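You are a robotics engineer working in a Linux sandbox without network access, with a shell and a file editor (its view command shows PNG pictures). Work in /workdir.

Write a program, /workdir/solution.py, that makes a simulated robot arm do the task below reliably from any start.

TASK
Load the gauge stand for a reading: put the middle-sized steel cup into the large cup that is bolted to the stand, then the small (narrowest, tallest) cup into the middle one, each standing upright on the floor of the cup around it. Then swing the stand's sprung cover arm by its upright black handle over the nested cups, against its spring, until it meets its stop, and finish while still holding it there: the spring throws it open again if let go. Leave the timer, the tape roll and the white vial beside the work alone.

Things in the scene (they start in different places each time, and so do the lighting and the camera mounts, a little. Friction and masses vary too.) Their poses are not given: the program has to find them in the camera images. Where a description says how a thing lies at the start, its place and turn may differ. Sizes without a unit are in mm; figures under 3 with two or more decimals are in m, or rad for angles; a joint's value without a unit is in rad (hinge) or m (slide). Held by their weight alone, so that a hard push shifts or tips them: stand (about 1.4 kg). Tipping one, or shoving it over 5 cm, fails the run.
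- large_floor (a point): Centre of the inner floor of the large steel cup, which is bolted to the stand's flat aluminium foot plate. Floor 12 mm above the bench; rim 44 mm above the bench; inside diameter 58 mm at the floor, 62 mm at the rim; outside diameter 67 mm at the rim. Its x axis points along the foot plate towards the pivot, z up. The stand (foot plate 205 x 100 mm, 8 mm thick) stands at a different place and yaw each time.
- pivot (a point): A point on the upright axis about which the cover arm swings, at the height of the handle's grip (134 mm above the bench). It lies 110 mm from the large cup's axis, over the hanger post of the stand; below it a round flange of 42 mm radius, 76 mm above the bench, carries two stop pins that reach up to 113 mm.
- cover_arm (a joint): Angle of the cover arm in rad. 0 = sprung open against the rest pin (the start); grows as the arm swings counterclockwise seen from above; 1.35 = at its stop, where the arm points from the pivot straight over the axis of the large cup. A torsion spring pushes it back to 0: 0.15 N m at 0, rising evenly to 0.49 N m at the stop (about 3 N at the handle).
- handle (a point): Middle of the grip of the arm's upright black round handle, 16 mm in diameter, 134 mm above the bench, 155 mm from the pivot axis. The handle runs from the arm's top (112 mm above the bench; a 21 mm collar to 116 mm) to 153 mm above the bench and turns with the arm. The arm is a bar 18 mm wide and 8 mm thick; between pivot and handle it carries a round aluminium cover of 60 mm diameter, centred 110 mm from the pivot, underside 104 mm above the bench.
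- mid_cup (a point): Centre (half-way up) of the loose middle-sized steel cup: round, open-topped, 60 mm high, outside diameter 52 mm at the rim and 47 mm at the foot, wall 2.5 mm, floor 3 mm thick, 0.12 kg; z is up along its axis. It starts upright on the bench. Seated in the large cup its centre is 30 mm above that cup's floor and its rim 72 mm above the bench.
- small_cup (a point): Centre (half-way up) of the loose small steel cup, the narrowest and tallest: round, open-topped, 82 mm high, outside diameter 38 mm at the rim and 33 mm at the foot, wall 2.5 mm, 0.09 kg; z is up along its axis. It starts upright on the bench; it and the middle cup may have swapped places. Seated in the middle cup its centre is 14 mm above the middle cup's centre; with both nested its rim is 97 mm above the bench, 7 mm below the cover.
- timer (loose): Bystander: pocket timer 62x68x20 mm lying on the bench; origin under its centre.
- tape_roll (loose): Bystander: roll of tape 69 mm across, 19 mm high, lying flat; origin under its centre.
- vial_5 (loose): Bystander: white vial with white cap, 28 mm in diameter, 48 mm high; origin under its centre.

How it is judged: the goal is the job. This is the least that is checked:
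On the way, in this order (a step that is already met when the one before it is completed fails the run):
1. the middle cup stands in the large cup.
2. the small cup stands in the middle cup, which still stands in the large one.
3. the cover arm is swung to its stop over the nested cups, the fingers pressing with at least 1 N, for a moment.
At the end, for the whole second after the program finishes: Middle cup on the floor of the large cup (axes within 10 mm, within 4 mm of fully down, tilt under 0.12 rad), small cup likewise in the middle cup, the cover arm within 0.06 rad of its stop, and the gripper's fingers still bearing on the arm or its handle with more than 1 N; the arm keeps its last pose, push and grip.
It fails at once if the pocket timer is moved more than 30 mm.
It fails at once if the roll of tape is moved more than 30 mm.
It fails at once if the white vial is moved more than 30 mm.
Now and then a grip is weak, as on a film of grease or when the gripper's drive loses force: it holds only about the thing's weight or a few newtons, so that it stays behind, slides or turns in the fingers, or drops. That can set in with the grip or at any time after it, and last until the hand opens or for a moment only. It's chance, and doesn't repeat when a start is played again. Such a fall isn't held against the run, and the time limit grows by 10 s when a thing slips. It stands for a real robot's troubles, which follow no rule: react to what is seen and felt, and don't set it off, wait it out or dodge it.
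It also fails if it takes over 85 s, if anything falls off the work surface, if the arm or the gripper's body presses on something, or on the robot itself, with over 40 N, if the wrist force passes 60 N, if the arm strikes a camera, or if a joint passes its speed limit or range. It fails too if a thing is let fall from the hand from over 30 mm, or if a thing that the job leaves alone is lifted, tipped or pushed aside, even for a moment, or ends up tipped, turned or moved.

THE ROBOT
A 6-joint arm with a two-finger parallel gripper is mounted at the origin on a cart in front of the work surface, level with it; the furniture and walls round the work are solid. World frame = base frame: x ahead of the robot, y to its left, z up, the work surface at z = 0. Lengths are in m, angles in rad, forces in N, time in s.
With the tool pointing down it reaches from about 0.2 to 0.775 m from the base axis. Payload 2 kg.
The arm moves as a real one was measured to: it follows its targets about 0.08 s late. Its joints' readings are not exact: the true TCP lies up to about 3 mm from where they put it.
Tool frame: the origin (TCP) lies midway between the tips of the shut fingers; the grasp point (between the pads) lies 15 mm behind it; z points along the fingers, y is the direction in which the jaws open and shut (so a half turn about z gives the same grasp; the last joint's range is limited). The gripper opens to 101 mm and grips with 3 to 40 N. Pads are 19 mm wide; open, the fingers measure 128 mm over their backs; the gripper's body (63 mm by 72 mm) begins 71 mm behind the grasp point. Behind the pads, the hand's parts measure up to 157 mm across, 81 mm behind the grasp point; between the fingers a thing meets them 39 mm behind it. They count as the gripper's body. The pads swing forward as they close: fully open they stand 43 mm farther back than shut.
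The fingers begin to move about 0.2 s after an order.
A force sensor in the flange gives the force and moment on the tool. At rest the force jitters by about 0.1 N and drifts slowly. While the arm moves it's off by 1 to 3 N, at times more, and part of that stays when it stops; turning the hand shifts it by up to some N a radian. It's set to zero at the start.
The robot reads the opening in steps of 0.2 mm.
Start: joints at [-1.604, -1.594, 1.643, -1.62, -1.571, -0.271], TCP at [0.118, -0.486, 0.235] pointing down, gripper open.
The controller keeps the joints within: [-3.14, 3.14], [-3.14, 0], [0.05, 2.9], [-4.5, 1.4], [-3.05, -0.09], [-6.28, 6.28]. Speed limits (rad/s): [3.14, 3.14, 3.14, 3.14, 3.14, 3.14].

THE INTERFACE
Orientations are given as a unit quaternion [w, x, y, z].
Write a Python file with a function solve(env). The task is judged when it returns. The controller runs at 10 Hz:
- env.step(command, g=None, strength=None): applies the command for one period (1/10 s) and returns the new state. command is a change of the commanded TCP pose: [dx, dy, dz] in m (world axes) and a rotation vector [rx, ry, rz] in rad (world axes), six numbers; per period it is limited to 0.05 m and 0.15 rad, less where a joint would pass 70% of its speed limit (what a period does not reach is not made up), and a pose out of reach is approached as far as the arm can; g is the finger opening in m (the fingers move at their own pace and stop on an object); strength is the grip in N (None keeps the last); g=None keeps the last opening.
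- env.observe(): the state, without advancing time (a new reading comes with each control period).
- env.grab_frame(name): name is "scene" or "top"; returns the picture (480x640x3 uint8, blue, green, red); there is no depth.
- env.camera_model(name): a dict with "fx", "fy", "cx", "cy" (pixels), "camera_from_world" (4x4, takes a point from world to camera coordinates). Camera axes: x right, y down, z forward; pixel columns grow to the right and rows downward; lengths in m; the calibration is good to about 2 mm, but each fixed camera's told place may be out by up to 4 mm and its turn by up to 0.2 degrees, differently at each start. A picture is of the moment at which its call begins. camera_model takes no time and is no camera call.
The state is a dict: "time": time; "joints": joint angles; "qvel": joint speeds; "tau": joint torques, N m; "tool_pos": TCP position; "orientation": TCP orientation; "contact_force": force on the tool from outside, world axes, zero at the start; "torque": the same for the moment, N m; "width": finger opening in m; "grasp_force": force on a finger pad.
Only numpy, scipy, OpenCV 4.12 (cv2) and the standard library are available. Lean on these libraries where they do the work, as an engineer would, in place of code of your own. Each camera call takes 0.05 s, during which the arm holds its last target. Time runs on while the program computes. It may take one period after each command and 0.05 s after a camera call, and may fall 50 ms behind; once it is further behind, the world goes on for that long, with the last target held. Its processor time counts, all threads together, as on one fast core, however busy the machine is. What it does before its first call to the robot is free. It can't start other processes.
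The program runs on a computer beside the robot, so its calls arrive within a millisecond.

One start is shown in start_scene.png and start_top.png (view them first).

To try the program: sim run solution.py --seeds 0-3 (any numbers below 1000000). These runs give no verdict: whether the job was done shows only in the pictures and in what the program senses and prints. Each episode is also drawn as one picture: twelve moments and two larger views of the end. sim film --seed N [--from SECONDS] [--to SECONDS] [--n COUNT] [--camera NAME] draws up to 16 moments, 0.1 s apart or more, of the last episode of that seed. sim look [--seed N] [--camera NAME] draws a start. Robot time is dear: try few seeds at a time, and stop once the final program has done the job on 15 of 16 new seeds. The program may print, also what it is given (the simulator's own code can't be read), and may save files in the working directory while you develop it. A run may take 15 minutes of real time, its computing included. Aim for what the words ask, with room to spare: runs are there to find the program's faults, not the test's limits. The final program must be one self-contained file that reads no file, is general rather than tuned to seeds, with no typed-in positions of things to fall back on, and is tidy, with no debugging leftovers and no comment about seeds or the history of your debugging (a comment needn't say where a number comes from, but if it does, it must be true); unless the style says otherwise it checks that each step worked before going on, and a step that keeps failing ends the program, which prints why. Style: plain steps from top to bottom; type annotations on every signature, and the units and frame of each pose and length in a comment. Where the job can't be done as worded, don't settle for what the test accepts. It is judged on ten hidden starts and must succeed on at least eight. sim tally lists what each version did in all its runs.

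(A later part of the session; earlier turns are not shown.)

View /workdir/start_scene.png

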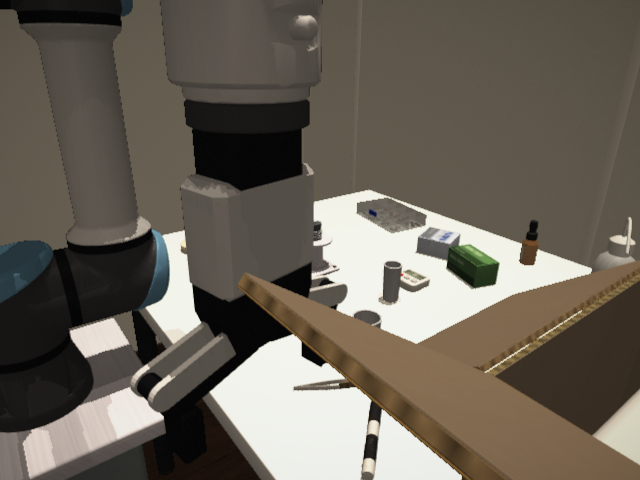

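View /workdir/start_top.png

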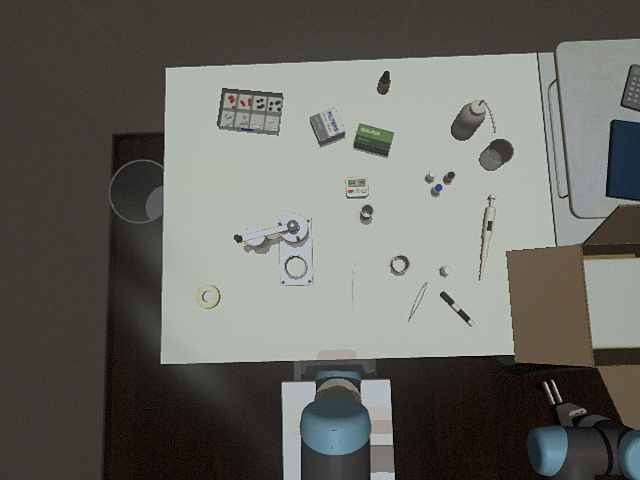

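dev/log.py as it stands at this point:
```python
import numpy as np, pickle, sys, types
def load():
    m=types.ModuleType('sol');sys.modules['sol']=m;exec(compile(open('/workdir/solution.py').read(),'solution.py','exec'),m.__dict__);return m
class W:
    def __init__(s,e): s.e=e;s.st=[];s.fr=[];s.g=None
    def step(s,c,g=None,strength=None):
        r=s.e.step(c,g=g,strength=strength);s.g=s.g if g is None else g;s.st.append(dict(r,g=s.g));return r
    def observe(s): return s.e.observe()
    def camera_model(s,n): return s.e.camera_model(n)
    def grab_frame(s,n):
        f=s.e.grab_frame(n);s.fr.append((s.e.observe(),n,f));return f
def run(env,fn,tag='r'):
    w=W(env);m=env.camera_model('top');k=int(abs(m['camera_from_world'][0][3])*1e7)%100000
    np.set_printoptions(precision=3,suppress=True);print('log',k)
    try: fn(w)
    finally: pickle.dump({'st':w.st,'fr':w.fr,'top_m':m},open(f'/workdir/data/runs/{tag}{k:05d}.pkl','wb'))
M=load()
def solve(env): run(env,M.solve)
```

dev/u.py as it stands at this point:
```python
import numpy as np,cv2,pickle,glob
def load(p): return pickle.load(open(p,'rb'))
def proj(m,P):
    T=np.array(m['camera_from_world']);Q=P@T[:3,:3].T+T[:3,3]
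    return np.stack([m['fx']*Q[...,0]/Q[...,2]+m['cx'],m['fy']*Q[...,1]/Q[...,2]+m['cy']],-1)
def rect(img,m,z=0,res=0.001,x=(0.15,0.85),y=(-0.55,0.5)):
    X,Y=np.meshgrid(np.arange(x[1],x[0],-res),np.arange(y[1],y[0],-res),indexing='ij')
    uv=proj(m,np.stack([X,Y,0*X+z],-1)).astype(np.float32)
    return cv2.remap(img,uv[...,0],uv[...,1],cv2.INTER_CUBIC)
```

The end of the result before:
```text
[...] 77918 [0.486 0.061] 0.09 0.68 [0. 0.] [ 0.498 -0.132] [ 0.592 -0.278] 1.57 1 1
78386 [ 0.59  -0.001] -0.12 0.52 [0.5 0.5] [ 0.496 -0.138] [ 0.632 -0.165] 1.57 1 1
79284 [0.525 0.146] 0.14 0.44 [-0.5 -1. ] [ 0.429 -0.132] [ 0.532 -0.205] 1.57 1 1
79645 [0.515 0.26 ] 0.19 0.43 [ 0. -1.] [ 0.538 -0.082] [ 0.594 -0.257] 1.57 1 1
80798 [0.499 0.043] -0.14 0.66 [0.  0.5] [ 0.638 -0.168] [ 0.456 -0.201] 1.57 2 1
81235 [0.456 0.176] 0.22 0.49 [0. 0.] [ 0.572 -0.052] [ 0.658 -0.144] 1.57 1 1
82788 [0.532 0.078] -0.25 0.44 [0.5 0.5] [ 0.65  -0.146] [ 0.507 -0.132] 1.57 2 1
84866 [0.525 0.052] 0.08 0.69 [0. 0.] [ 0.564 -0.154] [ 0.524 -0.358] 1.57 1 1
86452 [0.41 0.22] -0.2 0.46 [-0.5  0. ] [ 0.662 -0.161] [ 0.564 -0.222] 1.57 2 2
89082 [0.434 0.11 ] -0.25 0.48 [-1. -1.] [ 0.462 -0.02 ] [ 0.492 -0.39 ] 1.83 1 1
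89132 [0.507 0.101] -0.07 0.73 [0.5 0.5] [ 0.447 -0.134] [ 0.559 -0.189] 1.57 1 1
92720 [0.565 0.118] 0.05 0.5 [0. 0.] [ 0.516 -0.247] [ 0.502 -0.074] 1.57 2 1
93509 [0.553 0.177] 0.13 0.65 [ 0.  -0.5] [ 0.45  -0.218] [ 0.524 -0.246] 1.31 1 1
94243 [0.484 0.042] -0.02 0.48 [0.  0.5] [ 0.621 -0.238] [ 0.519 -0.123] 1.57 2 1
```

```bash
cd /workdir; sim run dev/log.py --seeds 0-2
```

```text
seed 0: ran (39.09 s, 0.49 s of it while the program computed)
  peaks (forces smoothed over 0.04 s; joint_speed as a share of its limit): {'wrist_N': 16.75, 'joint_speed': 0.55}
  printed:
    log 6338
    finger width 0.025812499999999995
    offset [-0.046 -0.135]
    height 0.0006512405155234546 route [array([ 0.578, -0.242]), array([0.544, 0.044])]
    nested middle cup: 0.37 [1. 0.]
    15.4 s, middle cup: it was set down; seen in the large cup
    height -9.649384530756311e-05 route [array([0.545, 0.044])]
    nested small cup: 0.42 [0.5 0.5]
    26.7 s, small cup: it was set down; seen in the middle cup
    0.020 t1.2 r-0.5 z1.2 g14 w15.2 | 0.022 t1.2 r0.0 z1.4 g14 w15.2 | 0.030 t0.9 r-0.3 z1.6 g14 w15.2 | 0.041 t1.4 r-0.1 z1.5 g14 w15.2 | 0.057 t1.4 r0.1 z0.4 g14 w15.2 | 0.077 t1.4 r0.5 z0.4 g14 w15.2 | 0.101 t0.9 r1.3 z0.0 g14 w15.2 | 0.128 t0.9 r1.4 z0.7 g14 w15.2 | 0.158 t0.6 r1.7 z1.0 g14 w15.2 | 0.192 t0.7 r2.0 z0.6 g14 w15.2 | 0.228 t0.7 r3.2 z0.3 g14 w15.2 | 0.266 t0.8 r3.3 z0.6 g14 w15.2 | 0.307 t0.5 r3.9 z0.8 g14 w15.2 | 0.349 t0.6 r4.5 z0.9 g14 w15.2 | 0.393 t0.4 r5.6 z0.6 g14 w15.2 | 0.439 t0.1 r6.5 z1.4 g14 w15.2 | 0.486 t0.2 r5.6 z0.8 g14 w15.2 | 0.534 t0.0 r6.3 z1.6 g14 w15.2 | 0.582 t0.4 r7.1 z1.9 g14 w15.2 | 0.631 t-1.0 r6.2 z2.3 g14 w15.2 | 0.679 t-0.4 r7.3 z2.7 g14 w15.2 | 0.728 t-1.2 r7.1 z3.0 g14 w15.2 | 0.776 t-0.7 r6.8 z2.6 g14 w15.2 | 0.824 t-0.9 r7.6 z2.6 g14 w15.2 | 0.871 t-0.2 r8.1 z3.0 g14 w15.2 | 0.917 t-0.2 r7.7 z3.6 g14 w15.2 | 0.961 t-0.2 r8.7 z3.9 g14 w15.2 | 1.003 t-0.9 r9.5 z4.3 g14 w15.2 | 1.044 t-0.5 r9.1 z4.0 g14 w15.2 | 1.082 t-0.6 r8.7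 z4.5 g14 w15.2 | 1.118 t-0.6 r9.5 z4.4 g14 w15.2 | 1.152 t-1.1 r8.7 z5.2 g14 w15.2 | 1.182 t-1.4 r9.2 z5.4 g14 w15.2 | 1.209 t-1.1 r9.2 z4.9 g14 w15.2 | 1.233 t-0.7 r9.7 z6.2 g15 w15.2 | 1.253 t-1.1 r10.5 z5.7 g15 w15.2 | 1.269 t-0.8 r10.8 z6.3 g15 w15.2 | 1.280 t-1.1 r11.3 z6.4 g15 w15.2 | 1.288 t-0.5 r11.2 z6.9 g15 w15.2 | 1.290 t-0.9 r11.6 z6.8 g15 w15.2 | 1.290 t-0.8 r11.6 z7.2 g15 w15.2 | 1.293 t-0.4 r11.6 z7.1 g15 w15.2 | 1.296 t-0.4 r11.7 z6.9 g15 w15.2 | 1.299 t-0.5 r11.5 z6.6 g15 w15.2 | 1.302 t-0.8 r11.2 z6.8 g15 w15.2 | 1.305 t-0.8 r11.7 z6.8 g15 w15.2 | 1.308 t-0.9 r12.2 z7.1 g15 w15.2 | 1.311 t-0.9 r11.9 z6.9 g15 w15.2 | 1.314 t-1.0 r11.7 z7.0 g15 w15.2 | 1.317 t-1.2 r12.1 z7.3 g15 w15.2 | 1.320 t-0.8 r11.9 z7.4 g15 w15.2 | 1.323 t-0.5 r12.5 z7.5 g15 w15.2 | 1.326 t-0.7 r12.4 z7.6 g15 w15.2 | 1.329 t-0.8 r12.5 z7.8 g15 w15.2 | 1.332 t-0.5 r12.4 z7.7 g15 w15.2 | 1.335 t-0.4 r12.4 z7.9 g15 w15.2 | 1.338 t-0.6 r12.5 z7.3 g15 w15.2 | 1.341 t-0.8 r12.5 z7.5 g15 w15.2 | 1.344 t-0.9 r13.0 z7.5 g15 w15.2 | 1.347 t-0.4 r12.8 z8.1 g15 w15.2 | 1.350 t-0.0 r12.9 z7.5 g15 w15.2 | 1.353 t-0.6 r11.2 z6.8 g15 w15.2 | 1.356 t-0.6 r10.7 z6.7 g15 w15.2 | 1.359 t-0.4 r10.8 z6.6 g15 w15.2 | 1.362 t-0.5 r11.0 z6.7 g15 w15.2 | 1.365 t-0.8 r10.7 z6.9 g15 w15.2 | 1.368 t-0.8 r11.2 z7.0 g15 w15.2 | 1.371 t-1.2 r11.2 z6.6 g15 w15.2 | 1.374 t-1.1 r11.2 z6.8 g15 w15.2 | 1.377 t-0.8 r11.0 z7.0 g15 w15.2 | 1.380 t-0.9 r11.6 z6.9 g15 w15.2 | 1.383 t-0.7 r11.6 z7.3 g15 w15.2 | 
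seed 1: ran (41.41 s, 0.51 s of it while the program computed)
  peaks (forces smoothed over 0.04 s; joint_speed as a share of its limit): {'wrist_N': 33.49, 'joint_speed': 0.67}
  printed:
    log 34272
    finger width 0.027343749999999997
    offset [ 5.318 -3.991]
    height 0.007919052431674393 route [array([ 0.483, -0.326]), array([0.403, 0.166])]
    nested middle cup: 0.46 [ 2.5 -2. ]
    16.7 s, middle cup: it was set down; seen in the large cup
    height 0.00047734676098611095 route [array([0.405, 0.164])]
    nested small cup: 0.45 [ 1. -1.]
    29.2 s, small cup: it was set down; seen in the middle cup
    0.020 t1.2 r0.3 z1.2 g14 w15.2 | 0.022 t1.1 r0.1 z1.4 g14 w15.2 | 0.030 t1.3 r-0.0 z1.6 g14 w15.2 | 0.041 t1.4 r-0.6 z1.6 g14 w15.2 | 0.057 t1.4 r0.2 z1.2 g14 w15.2 | 0.077 t1.7 r0.5 z0.9 g14 w15.2 | 0.101 t1.6 r1.2 z1.1 g14 w15.2 | 0.128 t2.8 r1.8 z0.8 g14 w15.2 | 0.158 t2.6 r1.9 z0.6 g14 w15.2 | 0.192 t1.9 r2.3 z1.5 g14 w15.2 | 0.228 t2.5 r2.5 z1.1 g14 w15.2 | 0.266 t2.7 r3.9 z1.1 g14 w15.2 | 0.307 t2.8 r3.9 z2.0 g14 w15.2 | 0.349 t2.8 r3.6 z1.8 g14 w15.2 | 0.393 t3.5 r4.3 z1.7 g14 w15.2 | 0.439 t4.6 r3.4 z2.3 g14 w15.2 | 0.486 t4.2 r3.5 z2.8 g14 w15.2 | 0.534 t3.8 r3.2 z2.5 g14 w15.2 | 0.582 t5.1 r3.5 z2.9 g14 w15.2 | 0.631 t5.1 r2.9 z3.5 g14 w15.2 | 0.679 t4.4 r3.3 z3.5 g14 w15.2 | 0.728 t5.7 r3.0 z4.0 g14 w15.2 | 0.776 t5.8 r3.1 z3.8 g14 w15.2 | 0.824 t6.4 r2.4 z4.4 g14 w15.2 | 0.871 t7.5 r2.1 z4.8 g14 w15.2 | 0.917 t6.4 r2.0 z5.4 g14 w15.2 | 0.961 t6.9 r2.1 z5.6 g15 w15.2 | 1.003 t6.7 r2.2 z6.2 g15 w15.2 | 1.044 t7.9 r1.5 z6.1 g15 w15.2 | 1.082 t7.9 r2.0 z6.7 g15 w15.2 | 1.118 t8.0 r2.5 z6.8 g15 w15.2 | 1.152 t7.6 r2.1 z7.3 g15 w15.2 | 1.182 t8.2 r1.6 z7.2 g15 w15.2 | 1.209 t8.4 r1.6 z7.6 g15 w15.2 | 1.233 t8.2 r1.4 z8.1 g15 w15.2 | 1.253 t8.6 r1.7 z8.1 g15 w15.2 | 1.269 t9.0 r1.7 z8.5 g15 w15.2 | 1.280 t8.8 r0.9 z8.6 g15 w15.2 | 1.288 t8.9 r1.2 z8.2 g15 w15.2 | 1.290 t8.6 r1.2 z8.8 g15 w15.2 | 1.290 t8.8 r1.2 z8.6 g15 w15.2 | 1.293 t9.2 r0.9 z8.5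 g15 w15.2 | 1.296 t9.0 r0.6 z8.1 g15 w15.2 | 1.299 t9.3 r0.5 z8.0 g15 w15.2 | 1.302 t9.3 r0.5 z8.3 g15 w15.2 | 1.305 t8.8 r0.8 z8.4 g15 w15.2 | 1.308 t9.3 r0.5 z8.3 g15 w15.2 | 1.311 t9.3 r1.1 z8.1 g15 w15.2 | 1.314 t9.3 r0.5 z8.6 g15 w15.2 | 1.317 t9.5 r0.5 z8.5 g15 w15.2 | 1.320 t9.1 r0.5 z8.1 g15 w15.2 | 1.323 t9.2 r0.8 z8.3 g15 w15.2 | 1.326 t8.9 r0.5 z8.5 g15 w15.2 | 1.329 t8.5 r0.3 z8.3 g15 w15.2 | 1.332 t8.9 r0.4 z8.5 g15 w15.2 | 1.335 t9.0 r0.5 z8.3 g15 w15.2 | 1.338 t9.3 r0.4 z8.4 g15 w15.2 | 1.341 t9.4 r0.6 z8.4 g15 w15.2 | 1.344 t9.1 r0.5 z8.6 g15 w15.2 | 1.347 t9.5 r0.4 z8.6 g15 w15.2 | 1.350 t9.5 r0.7 z8.7 g15 w15.2 | 1.353 t9.5 r0.3 z8.9 g15 w15.2 | 1.356 t9.6 r0.5 z8.5 g15 w15.2 | 1.359 t9.5 r0.5 z8.5 g15 w15.2 | 1.362 t9.4 r0.7 z8.7 g15 w15.2 | 1.365 t9.2 r0.5 z8.6 g15 w15.2 | 1.368 t9.5 r0.2 z8.6 g15 w15.2 | 1.371 t9.5 r-0.2 z8.0 g15 w15.2 | 1.374 t9.9 r-0.9 z7.9 g15 w15.2 | 1.377 t9.3 r-1.0 z7.4 g15 w15.2 | 1.380 t9.7 r-0.9 z7.1 g15 w15.2 | 1.383 t9.6 r-1.0 z7.4 g15 w15.2 | 
seed 2: ran (37.82 s, 0.52 s of it while the program computed)
  peaks (forces smoothed over 0.04 s; joint_speed as a share of its limit): {'wrist_N': 21.05, 'joint_speed': 0.62}
  printed:
    log 71849
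    finger width 0.0261875
    offset [-0.41  -0.434]
    height 0.00026903467415273496 route [array([ 0.567, -0.102]), array([0.506, 0.113])]
    nested middle cup: 0.40 [0.5 0. ]
    14.6 s, middle cup: it was set down; seen in the large cup
    height -0.0005259587204288485 route [array([0.506, 0.113])]
    nested small cup: 0.49 [ 0. -1.]
    25.4 s, small cup: it was set down; seen in the middle cup
    0.020 t0.4 r0.2 z1.3 g14 w15.2 | 0.022 t0.4 r0.3 z1.1 g14 w15.2 | 0.030 t1.0 r0.5 z1.1 g14 w15.2 | 0.041 t0.5 r1.2 z1.3 g14 w15.2 | 0.057 t0.9 r1.3 z1.0 g14 w15.2 | 0.077 t0.9 r1.1 z-0.2 g14 w15.2 | 0.101 t0.7 r1.4 z0.6 g14 w15.2 | 0.128 t1.3 r2.1 z0.6 g14 w15.2 | 0.158 t1.2 r3.4 z0.5 g14 w15.2 | 0.192 t2.0 r3.4 z0.3 g14 w15.2 | 0.228 t1.9 r4.1 z0.5 g14 w15.2 | 0.266 t2.1 r4.8 z0.9 g14 w15.2 | 0.307 t1.5 r5.4 z0.6 g14 w15.2 | 0.349 t1.5 r4.6 z1.1 g14 w15.2 | 0.393 t2.1 r4.3 z1.5 g14 w15.2 | 0.439 t2.2 r4.3 z1.0 g14 w15.2 | 0.486 t2.7 r4.3 z1.3 g14 w15.2 | 0.534 t2.9 r4.4 z1.5 g14 w15.2 | 0.582 t2.7 r4.7 z1.5 g14 w15.2 | 0.631 t2.6 r3.8 z2.1 g14 w15.2 | 0.679 t2.4 r4.8 z2.8 g14 w15.2 | 0.728 t3.5 r4.6 z2.1 g14 w15.2 | 0.776 t3.1 r4.5 z2.8 g14 w15.2 | 0.824 t3.8 r4.6 z2.9 g14 w15.2 | 0.871 t3.8 r3.6 z3.2 g14 w15.2 | 0.917 t3.9 r4.2 z3.2 g14 w15.2 | 0.961 t4.0 r4.8 z3.8 g14 w15.2 | 1.003 t3.7 r4.5 z3.1 g14 w15.2 | 1.044 t4.6 r4.0 z3.9 g14 w15.2 | 1.082 t4.9 r4.0 z3.7 g14 w15.2 | 1.118 t4.7 r3.8 z4.5 g14 w15.2 | 1.152 t5.0 r3.7 z4.5 g14 w15.2 | 1.182 t4.5 r3.6 z4.5 g14 w15.2 | 1.209 t5.1 r3.6 z4.5 g14 w15.2 | 1.233 t5.0 r3.4 z4.8 g14 w15.2 | 1.253 t4.5 r4.8 z5.9 g15 w15.2 | 1.269 t5.1 r4.6 z6.5 g15 w15.2 | 1.280 t5.1 r5.1 z6.2 g15 w15.2 | 1.288 t5.1 r5.2 z6.8 g15 w15.2 | 1.290 t5.5 r5.6 z6.8 g15 w15.2 | 1.290 t5.0 r5.2 z7.1 g15 w15.2 | 1.293 t5.3 r5.4 z7.2 g15 w15.2 | 1.296 t5.3 r5.8 z7.5 g15 w15.2 | 1.299 t5.1 r5.8 z7.5 g15 w15.2 | 1.302 t5.3 r5.7 z7.2 g15 w15.2 | 1.305 t4.8 r5.0 z6.8 g15 w15.2 | 1.308 t4.9 r3.4 z6.2 g15 w15.2 | 1.311 t5.5 r3.7 z6.4 g15 w15.2 | 1.314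 t5.6 r3.7 z6.1 g15 w15.2 | 1.317 t5.4 r3.7 z6.5 g15 w15.2 | 1.320 t5.7 r4.6 z6.4 g15 w15.2 | 1.323 t5.4 r3.8 z6.4 g15 w15.2 | 1.326 t5.5 r4.6 z6.5 g15 w15.2 | 1.329 t5.2 r4.5 z6.4 g15 w15.2 | 1.332 t5.2 r4.5 z6.7 g15 w15.2 | 1.335 t5.3 r4.7 z6.7 g15 w15.2 | 1.338 t5.2 r5.1 z6.7 g15 w15.2 | 1.341 t5.2 r5.2 z7.1 g15 w15.2 | 1.344 t5.2 r4.5 z7.4 g15 w15.2 | 1.347 t5.7 r4.5 z7.3 g15 w15.2 | 1.350 t5.2 r5.3 z7.1 g15 w15.2 | 1.353 t5.3 r5.2 z7.5 g15 w15.2 | 1.356 t5.6 r4.9 z7.0 g15 w15.2 | 1.359 t5.3 r5.0 z7.2 g15 w15.2 | 1.362 t5.6 r5.3 z7.8 g15 w15.2 | 1.365 t5.8 r5.3 z7.4 g15 w15.2 | 1.368 t5.9 r5.6 z7.8 g15 w15.2 | 1.371 t5.8 r4.0 z6.7 g15 w15.2 | 1.374 t5.6 r3.4 z6.0 g15 w15.2 | 1.377 t5.9 r3.7 z6.5 g15 w15.2 | 1.380 t5.2 r4.0 z6.8 g15 w15.2 | 1.383 t5.4 r4.0 z6.4 g15 w15.2 | 
seed 0 drawn, picture: /workdir/pics/film_49_0.png
seed 1 drawn, picture: /workdir/pics/film_49_1.png
seed 2 drawn, picture: /workdir/pics/film_49_2.png
3 run
```

View /workdir/pics/film_49_0.png

```bash
cd /workdir; cat > dev/tr.py <<'E'
from u import *
import sys
np.set_printoptions(precision=2,suppress=True,linewidth=200)
d=load(glob.glob(f'/workdir/data/runs/*{sys.argv[1]}.pkl')[0]);a,b=map(float,sys.argv[2:4])
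for s in d['st']:
    if a<=s['time']<=b: print(f"{s['time']:.1f}",(np.array(s['tool_pos'])*1e3).round(1),np.array(s['contact_force']).round(1),np.array(s['torque']),f"w{s['width']*1e3:.1f} g{s['grasp_force']:.1f} o{s['g']:.3f}")
E
python3 dev/tr.py 34272 5.5 15.5; sim film --seed 0 --from 30 --to 39 --n 6 --camera scene
```

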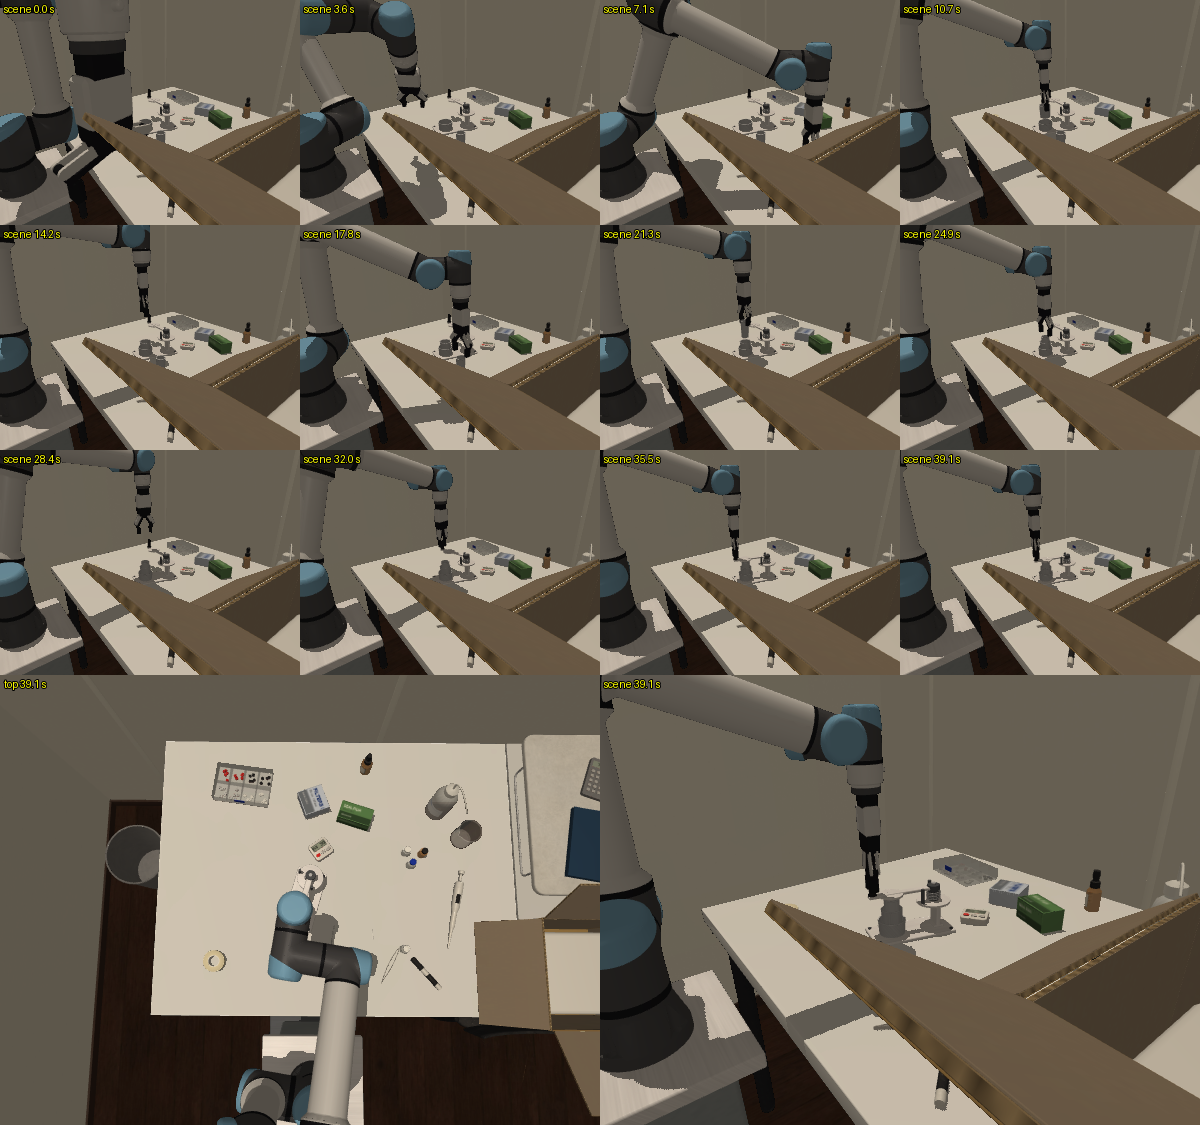

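```text
5.5 [ 609.  -379.6  122.3] [-0.9 -1.   0.4] [ 0.01  0.01 -0.01] w78.0 g0.0 o0.078
5.6 [ 608.9 -379.5  100.1] [-1.2  0.3 -0.4] [ 0.    0.02 -0.02] w78.0 g0.0 o0.078
5.7 [ 608.7 -379.4   81.5] [-1.1 -0.7 -0.7] [-0.    0.02 -0.01] w78.0 g0.0 o0.078
5.8 [ 608.6 -379.3   69.4] [-0.7 -0.4 -0.7] [ 0.01  0.02 -0.01] w78.0 g0.0 o0.078
5.9 [ 608.7 -379.4   64.1] [-1.1  0.   0.1] [-0.    0.02 -0.01] w78.0 g0.0 o0.078
6.0 [ 608.9 -379.6   59.4] [-1.6 -1.   1.1] [-0.01  0.01 -0.02] w78.0 g0.0 o0.078
6.1 [ 608.9 -379.6   51. ] [-1.2 -0.   0.5] [ 0.01  0.01 -0.02] w78.0 g0.0 o0.078
6.2 [ 608.8 -379.5   41.6] [-1.3  0.3  0.5] [-0.    0.02 -0.02] w78.0 g0.0 o0.078
6.3 [ 608.7 -379.4   34.6] [-0.8 -0.3 -0.5] [ 0.01  0.02 -0.01] w78.0 g0.0 o0.078
6.4 [ 608.7 -379.4   31.8] [-1.1 -0.4  0.2] [ 0.01  0.02 -0.01] w78.0 g0.0 o0.078
6.5 [ 608.8 -379.5   31.7] [-0.8 -0.4  0.4] [-0.01  0.02 -0.01] w78.0 g0.0 o0.000
6.6 [ 608.8 -379.5   31.7] [-0.6 -0.1  0.2] [-0.    0.02 -0.01] w78.0 g0.0 o0.000
6.7 [ 608.8 -379.5   31.7] [-0.7 -0.4 -0.1] [ 0.    0.   -0.02] w66.6 g0.0 o0.000
6.8 [ 608.8 -379.5   31.7] [-1.3  0.2 -0.3] [ 0.09  0.12 -0.02] w53.9 g0.1 o0.000
6.9 [ 609.  -379.6   32.1] [-0.6 -0.3  2.7] [-0.04 -0.02 -0.01] w49.8 g21.6 o0.000
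7.0 [ 609.  -379.6   32. ] [-0.5 -0.2  2.5] [-0.03 -0.02 -0.01] w49.8 g21.6 o0.000
7.1 [ 608.6 -379.3   33.1] [-1.2 -0.3 -2.1] [ 0.03  0.04 -0.01] w49.8 g21.3 o0.000
7.2 [ 608.5 -379.2   40.1] [-1.4 -0.4 -2.7] [ 0.02  0.03 -0.01] w49.8 g21.3 o0.000
7.3 [ 608.6 -379.3   53.9] [-1.  -1.  -2.9] [ 0.02  0.   -0.01] w49.8 g21.3 o0.000
7.4 [ 608.8 -379.5   70.9] [-0.7 -0.7 -1.7] [ 0.01 -0.   -0.01] w49.8 g21.3 o0.000
7.5 [ 608.9 -379.6   87. ] [-0.8 -0.5 -0.6] [ 0.   -0.   -0.01] w49.8 g21.3 o0.000
7.6 [ 609.  -379.6   98.3] [-0.7 -0.2 -1. ] [ 0.   -0.   -0.01] w49.8 g21.3 o0.000
7.7 [ 607.9 -379.2  102.4] [-0.3 -0.8 -1. ] [-0.01 -0.06 -0.  ] w49.8 g21.3 o0.000
7.8 [ 602.9 -377.   102.5] [-0.6 -0.8 -0.6] [-0.03 -0.08 -0.01] w49.8 g21.3 o0.000
7.9 [ 592.8 -372.9  102.5] [-0.5 -0.6 -1.3] [-0.02 -0.06 -0.01] w49.8 g21.3 o0.000
8.0 [ 578.8 -367.1  102.5] [-0.7 -0.2 -1. ] [-0.01 -0.04 -0.01] w49.8 g21.3 o0.000
8.1 [ 562.3 -360.3  102.6] [-0.9 -0.5 -1. ] [-0.   -0.01 -0.  ] w49.8 g21.3 o0.000
8.2 [ 544.6 -353.   102.7] [-0.5  0.5 -1.9] [ 0.01  0.02 -0.01] w49.8 g21.3 o0.000
8.3 [ 527.3 -345.8  102.7] [-1.1  0.1 -0.9] [ 0.02  0.03 -0.  ] w49.8 g21.3 o0.000
8.4 [ 511.7 -339.3  102.7] [-0.3 -0.3 -1.1] [ 0.03  0.06 -0.01] w49.8 g21.3 o0.000
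8.5 [ 499.4 -334.1  102.7] [-0.6 -0.2 -1.5] [ 0.04  0.08 -0.  ] w49.8 g21.3 o0.000
8.6 [ 491.7 -330.9  102.7] [-1.4  0.5 -1.7] [ 0.05  0.1  -0.  ] w49.8 g21.3 o0.000
8.7 [ 488.9 -329.5  102.8] [-1.  -0.5 -1.4] [ 0.01  0.05 -0.  ] w49.8 g21.3 o0.000
8.8 [ 488.4 -327.9  102.6] [-0.9 -0.7 -1.6] [-0.03  0.01 -0.01] w49.8 g21.3 o0.000
8.9 [ 487.8 -324.5  102.6] [-0.9 -0.9 -1.3] [-0.03  0.   -0.01] w49.8 g21.3 o0.000
9.0 [ 486.9 -319.4  102.6] [-0.7 -1.  -1.4] [-0.02  0.01 -0.01] w49.8 g21.3 o0.000
9.1 [ 485.8 -312.5  102.6] [-1.1 -1.  -1.4] [-0.02  0.01 -0.02] w49.8 g21.3 o0.000
9.2 [ 484.4 -304.1  102.6] [-0.5 -0.5 -1.1] [-0.02  0.01 -0.02] w49.8 g21.3 o0.000
9.3 [ 482.8 -294.2  102.6] [-0.4 -0.4 -1.2] [-0.02  0.01 -0.01] w49.8 g21.3 o0.000
9.4 [ 481.  -282.9  102.6] [-1.  -0.5 -2. ] [-0.01  0.   -0.01] w49.8 g21.3 o0.000
9.5 [ 478.9 -270.3  102.6] [-0.9 -0.6 -1.6] [-0.01  0.01 -0.01] w49.8 g21.3 o0.000
9.6 [ 476.7 -256.6  102.6] [-0.8 -0.4 -1.1] [-0.01  0.01 -0.01] w49.8 g21.3 o0.000
9.7 [ 474.2 -241.9  102.6] [-0.7 -0.7 -1. ] [-0.    0.01 -0.01] w49.8 g21.3 o0.000
9.8 [ 471.7 -226.2  102.7] [-0.9 -1.1  0.3] [-0.01  0.01 -0.01] w50.1 g9.0 o0.000
9.9 [ 469.  -209.6  102.6] [-1.  -0.9 -1.4] [ 0.    0.01 -0.01] w49.2 g28.6 o0.000
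10.0 [ 466.1 -192.4  102.6] [-0.2 -0.3 -1.5] [ 0.    0.01 -0.  ] w49.2 g28.6 o0.000
10.1 [ 463.2 -174.5  102.7] [-0.3 -0.6 -1.5] [ 0.    0.01 -0.01] w49.2 g28.6 o0.000
10.2 [ 460.2 -156.1  102.7] [-0.6 -0.6 -0.8] [ 0.01  0.   -0.02] w49.2 g28.6 o0.000
10.3 [ 457.1 -137.3  102.6] [ 0.2 -1.2 -1.4] [ 0.01  0.01 -0.01] w49.2 g28.6 o0.000
10.4 [ 454.  -118.2  102.7] [-0.4 -0.5 -1.6] [ 0.01  0.01 -0.  ] w49.2 g28.6 o0.000
10.5 [450.8 -98.9 102.7] [-0.3 -0.7 -1.7] [ 0.02  0.01 -0.  ] w49.2 g28.6 o0.000
10.6 [447.6 -79.6 102.7] [ 0.2 -0.6 -1.7] [ 0.02  0.02 -0.01] w49.2 g28.6 o0.000
10.7 [444.4 -60.2 102.6] [-0.9 -0.8 -0.9] [ 0.01  0.02 -0.01] w49.2 g28.6 o0.000
10.8 [441.2 -41.  102.7] [-1.4 -0.  -1.6] [ 0.01  0.01 -0.  ] w49.2 g28.6 o0.000
10.9 [438.1 -22.1 102.7] [-0.8 -0.4 -0.8] [ 0.02  0.01 -0.01] w49.2 g28.6 o0.000
11.0 [435.   -3.4 102.7] [-0.9 -1.5 -1.4] [0.02 0.02 0.  ] w49.2 g28.6 o0.000
11.1 [432.1  14.7 102.7] [-1.1 -0.7 -1.1] [ 0.03  0.03 -0.01] w49.2 g28.6 o0.000
11.2 [429.1  32.3 102.6] [-1.1 -0.6 -1.1] [ 0.02  0.02 -0.01] w49.2 g28.6 o0.000
11.3 [426.3  49.2 102.6] [-1.1  0.1 -1.4] [ 0.02  0.02 -0.  ] w49.2 g28.6 o0.000
11.4 [423.7  65.4 102.7] [-0.6 -0.8 -1.8] [ 0.02  0.02 -0.01] w49.2 g28.6 o0.000
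11.5 [421.1  80.7 102.6] [-1.  -0.6 -1.6] [ 0.02  0.03 -0.01] w49.2 g28.6 o0.000
11.6 [418.8  94.9 102.6] [-1.5 -0.3 -1.5] [ 0.03  0.02 -0.01] w49.2 g28.6 o0.000
11.7 [416.6 108.1 102.6] [-1.3 -0.7 -1.8] [ 0.02  0.04 -0.01] w49.2 g28.6 o0.000
11.8 [414.6 120.1 102.6] [-0.8 -0.5 -1.4] [ 0.02  0.03 -0.01] w49.2 g28.6 o0.000
11.9 [412.8 130.7 102.6] [-1.  -0.1 -0.7] [ 0.03  0.03 -0.  ] w49.2 g28.6 o0.000
12.0 [411.3 140.  102.6] [-0.2 -1.3 -1.8] [ 0.03  0.03 -0.01] w49.2 g28.6 o0.000
12.1 [410.  147.7 102.6] [-0.4 -0.1 -2.1] [ 0.03  0.03 -0.01] w49.2 g28.6 o0.000
12.2 [409.  153.8 102.6] [-0.9 -0.1 -1.4] [ 0.02  0.03 -0.01] w49.2 g28.6 o0.000
12.3 [408.3 158.1 102.6] [-0.7 -0.2 -0.8] [ 0.03  0.03 -0.01] w49.2 g28.6 o0.000
12.4 [407.9 160.6 102.6] [-0.8 -0.8 -1.2] [ 0.04  0.03 -0.01] w49.2 g28.6 o0.000
12.5 [407.7 161.4 102.6] [-0.8 -0.3 -1.2] [ 0.01  0.03 -0.01] w49.2 g28.6 o0.000
12.6 [407.7 161.5 102.6] [-0.9 -0.7 -0.8] [ 0.    0.03 -0.01] w49.2 g28.6 o0.000
12.7 [407.9 161.5 101.5] [-1.  -0.5 -0.2] [ 0.    0.02 -0.01] w49.2 g28.6 o0.000
12.8 [407.7 161.5  97.7] [-0.7 -0.4 -1.1] [ 0.    0.03 -0.02] w49.2 g28.6 o0.000
12.9 [407.7 161.5  93.7] [-0.1 -0.  -1.1] [ 0.    0.03 -0.01] w49.2 g28.6 o0.000
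13.0 [407.7 161.5  89.7] [-0.8 -1.1 -0.8] [-0.    0.03 -0.01] w49.2 g28.6 o0.000
13.1 [407.7 161.5  85.7] [-1.  -0.3 -1.1] [ 0.01  0.03 -0.01] w49.2 g28.6 o0.000
13.2 [407.7 161.5  81.7] [-1.2 -0.5 -0.7] [-0.    0.04 -0.02] w49.2 g28.6 o0.000
13.3 [407.7 161.5  77.7] [-0.9  0.1 -0.8] [ 0.01  0.03 -0.01] w49.2 g28.6 o0.000
13.4 [407.7 161.5  73.7] [-0.9 -0.7 -0.9] [-0.    0.02 -0.01] w49.2 g28.6 o0.000
13.5 [407.7 161.5  69.7] [-1.2 -0.3 -0.9] [ 0.01  0.03 -0.01] w49.2 g28.6 o0.000
13.6 [407.7 161.5  65.7] [-0.9 -0.6 -1. ] [-0.    0.03 -0.01] w49.2 g28.6 o0.000
13.7 [407.7 161.5  61.7] [-1.  -0.4 -1.7] [ 0.01  0.03 -0.01] w49.2 g28.6 o0.000
13.8 [407.7 161.5  57.7] [-0.5 -0.6 -1.2] [ 0.01  0.03 -0.01] w49.2 g28.6 o0.000
13.9 [407.7 161.5  53.7] [-0.9 -0.1 -1.2] [ 0.    0.03 -0.01] w49.2 g28.6 o0.000
14.0 [408.6 161.6  51.7] [-6.9 -0.8 33.4] [-0.24  2.62 -0.03] w49.6 g26.8 o0.000
14.1 [408.9 161.6  51.7] [-2.6 -0.  16.3] [-0.04  0.72 -0.02] w49.6 g23.3 o0.000
14.2 [408.2 161.5  51.9] [-0.  -0.1  2.4] [ 0.01 -0.12 -0.01] w49.6 g22.3 o0.072
14.3 [408.1 161.5  51.9] [ 0.1 -0.2  3. ] [ 0.02 -0.17 -0.01] w49.6 g22.3 o0.072
14.4 [407.8 161.5  51.7] [-0.9 -0.2  0.5] [-0.    0.04 -0.02] w60.9 g0.0 o0.072
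14.5 [407.8 161.5  51.7] [-1.  -0.   0.1] [-0.    0.02 -0.01] w71.8 g0.0 o0.072
14.6 [407.8 161.5  51.7] [-0.9 -0.3  0.2] [-0.    0.03 -0.01] w72.0 g0.0 o0.072
14.7 [407.6 161.5  53. ] [-0.3 -0.3 -0.3] [ 0.    0.03 -0.01] w72.0 g0.0 o0.072
14.8 [407.5 161.5  59.8] [-0.7 -0.3 -1. ] [ 0.01  0.03 -0.01] w72.0 g0.0 o0.072
14.9 [407.7 161.5  73.6] [-0.7 -0.5 -0.7] [ 0.    0.02 -0.01] w72.0 g0.0 o0.072
15.0 [407.9 161.5  92.6] [-0.4 -1.  -0. ] [ 0.01  0.02 -0.02] w72.0 g0.0 o0.072
15.1 [408.  161.5 114.6] [-1.2 -1.4  0.1] [ 0.    0.02 -0.01] w72.0 g0.0 o0.072
15.2 [408.1 161.5 137.2] [-0.9 -0.9 -1.1] [ 0.01  0.01 -0.01] w72.0 g0.0 o0.072
15.3 [408.1 161.5 158.1] [-1.3 -0.  -0.5] [-0.    0.02 -0.01] w72.0 g0.0 o0.072
15.4 [408.1 161.5 175.1] [-0.4 -0.3  0.5] [ 0.01  0.01 -0.02] w72.0 g0.0 o0.072
15.5 [408.1 161.5 185.9] [-0.5 -0.5  0.1] [ 0.    0.02 -0.  ] w72.0 g0.0 o0.072
picture: /workdir/pics/part_0_0.png
```

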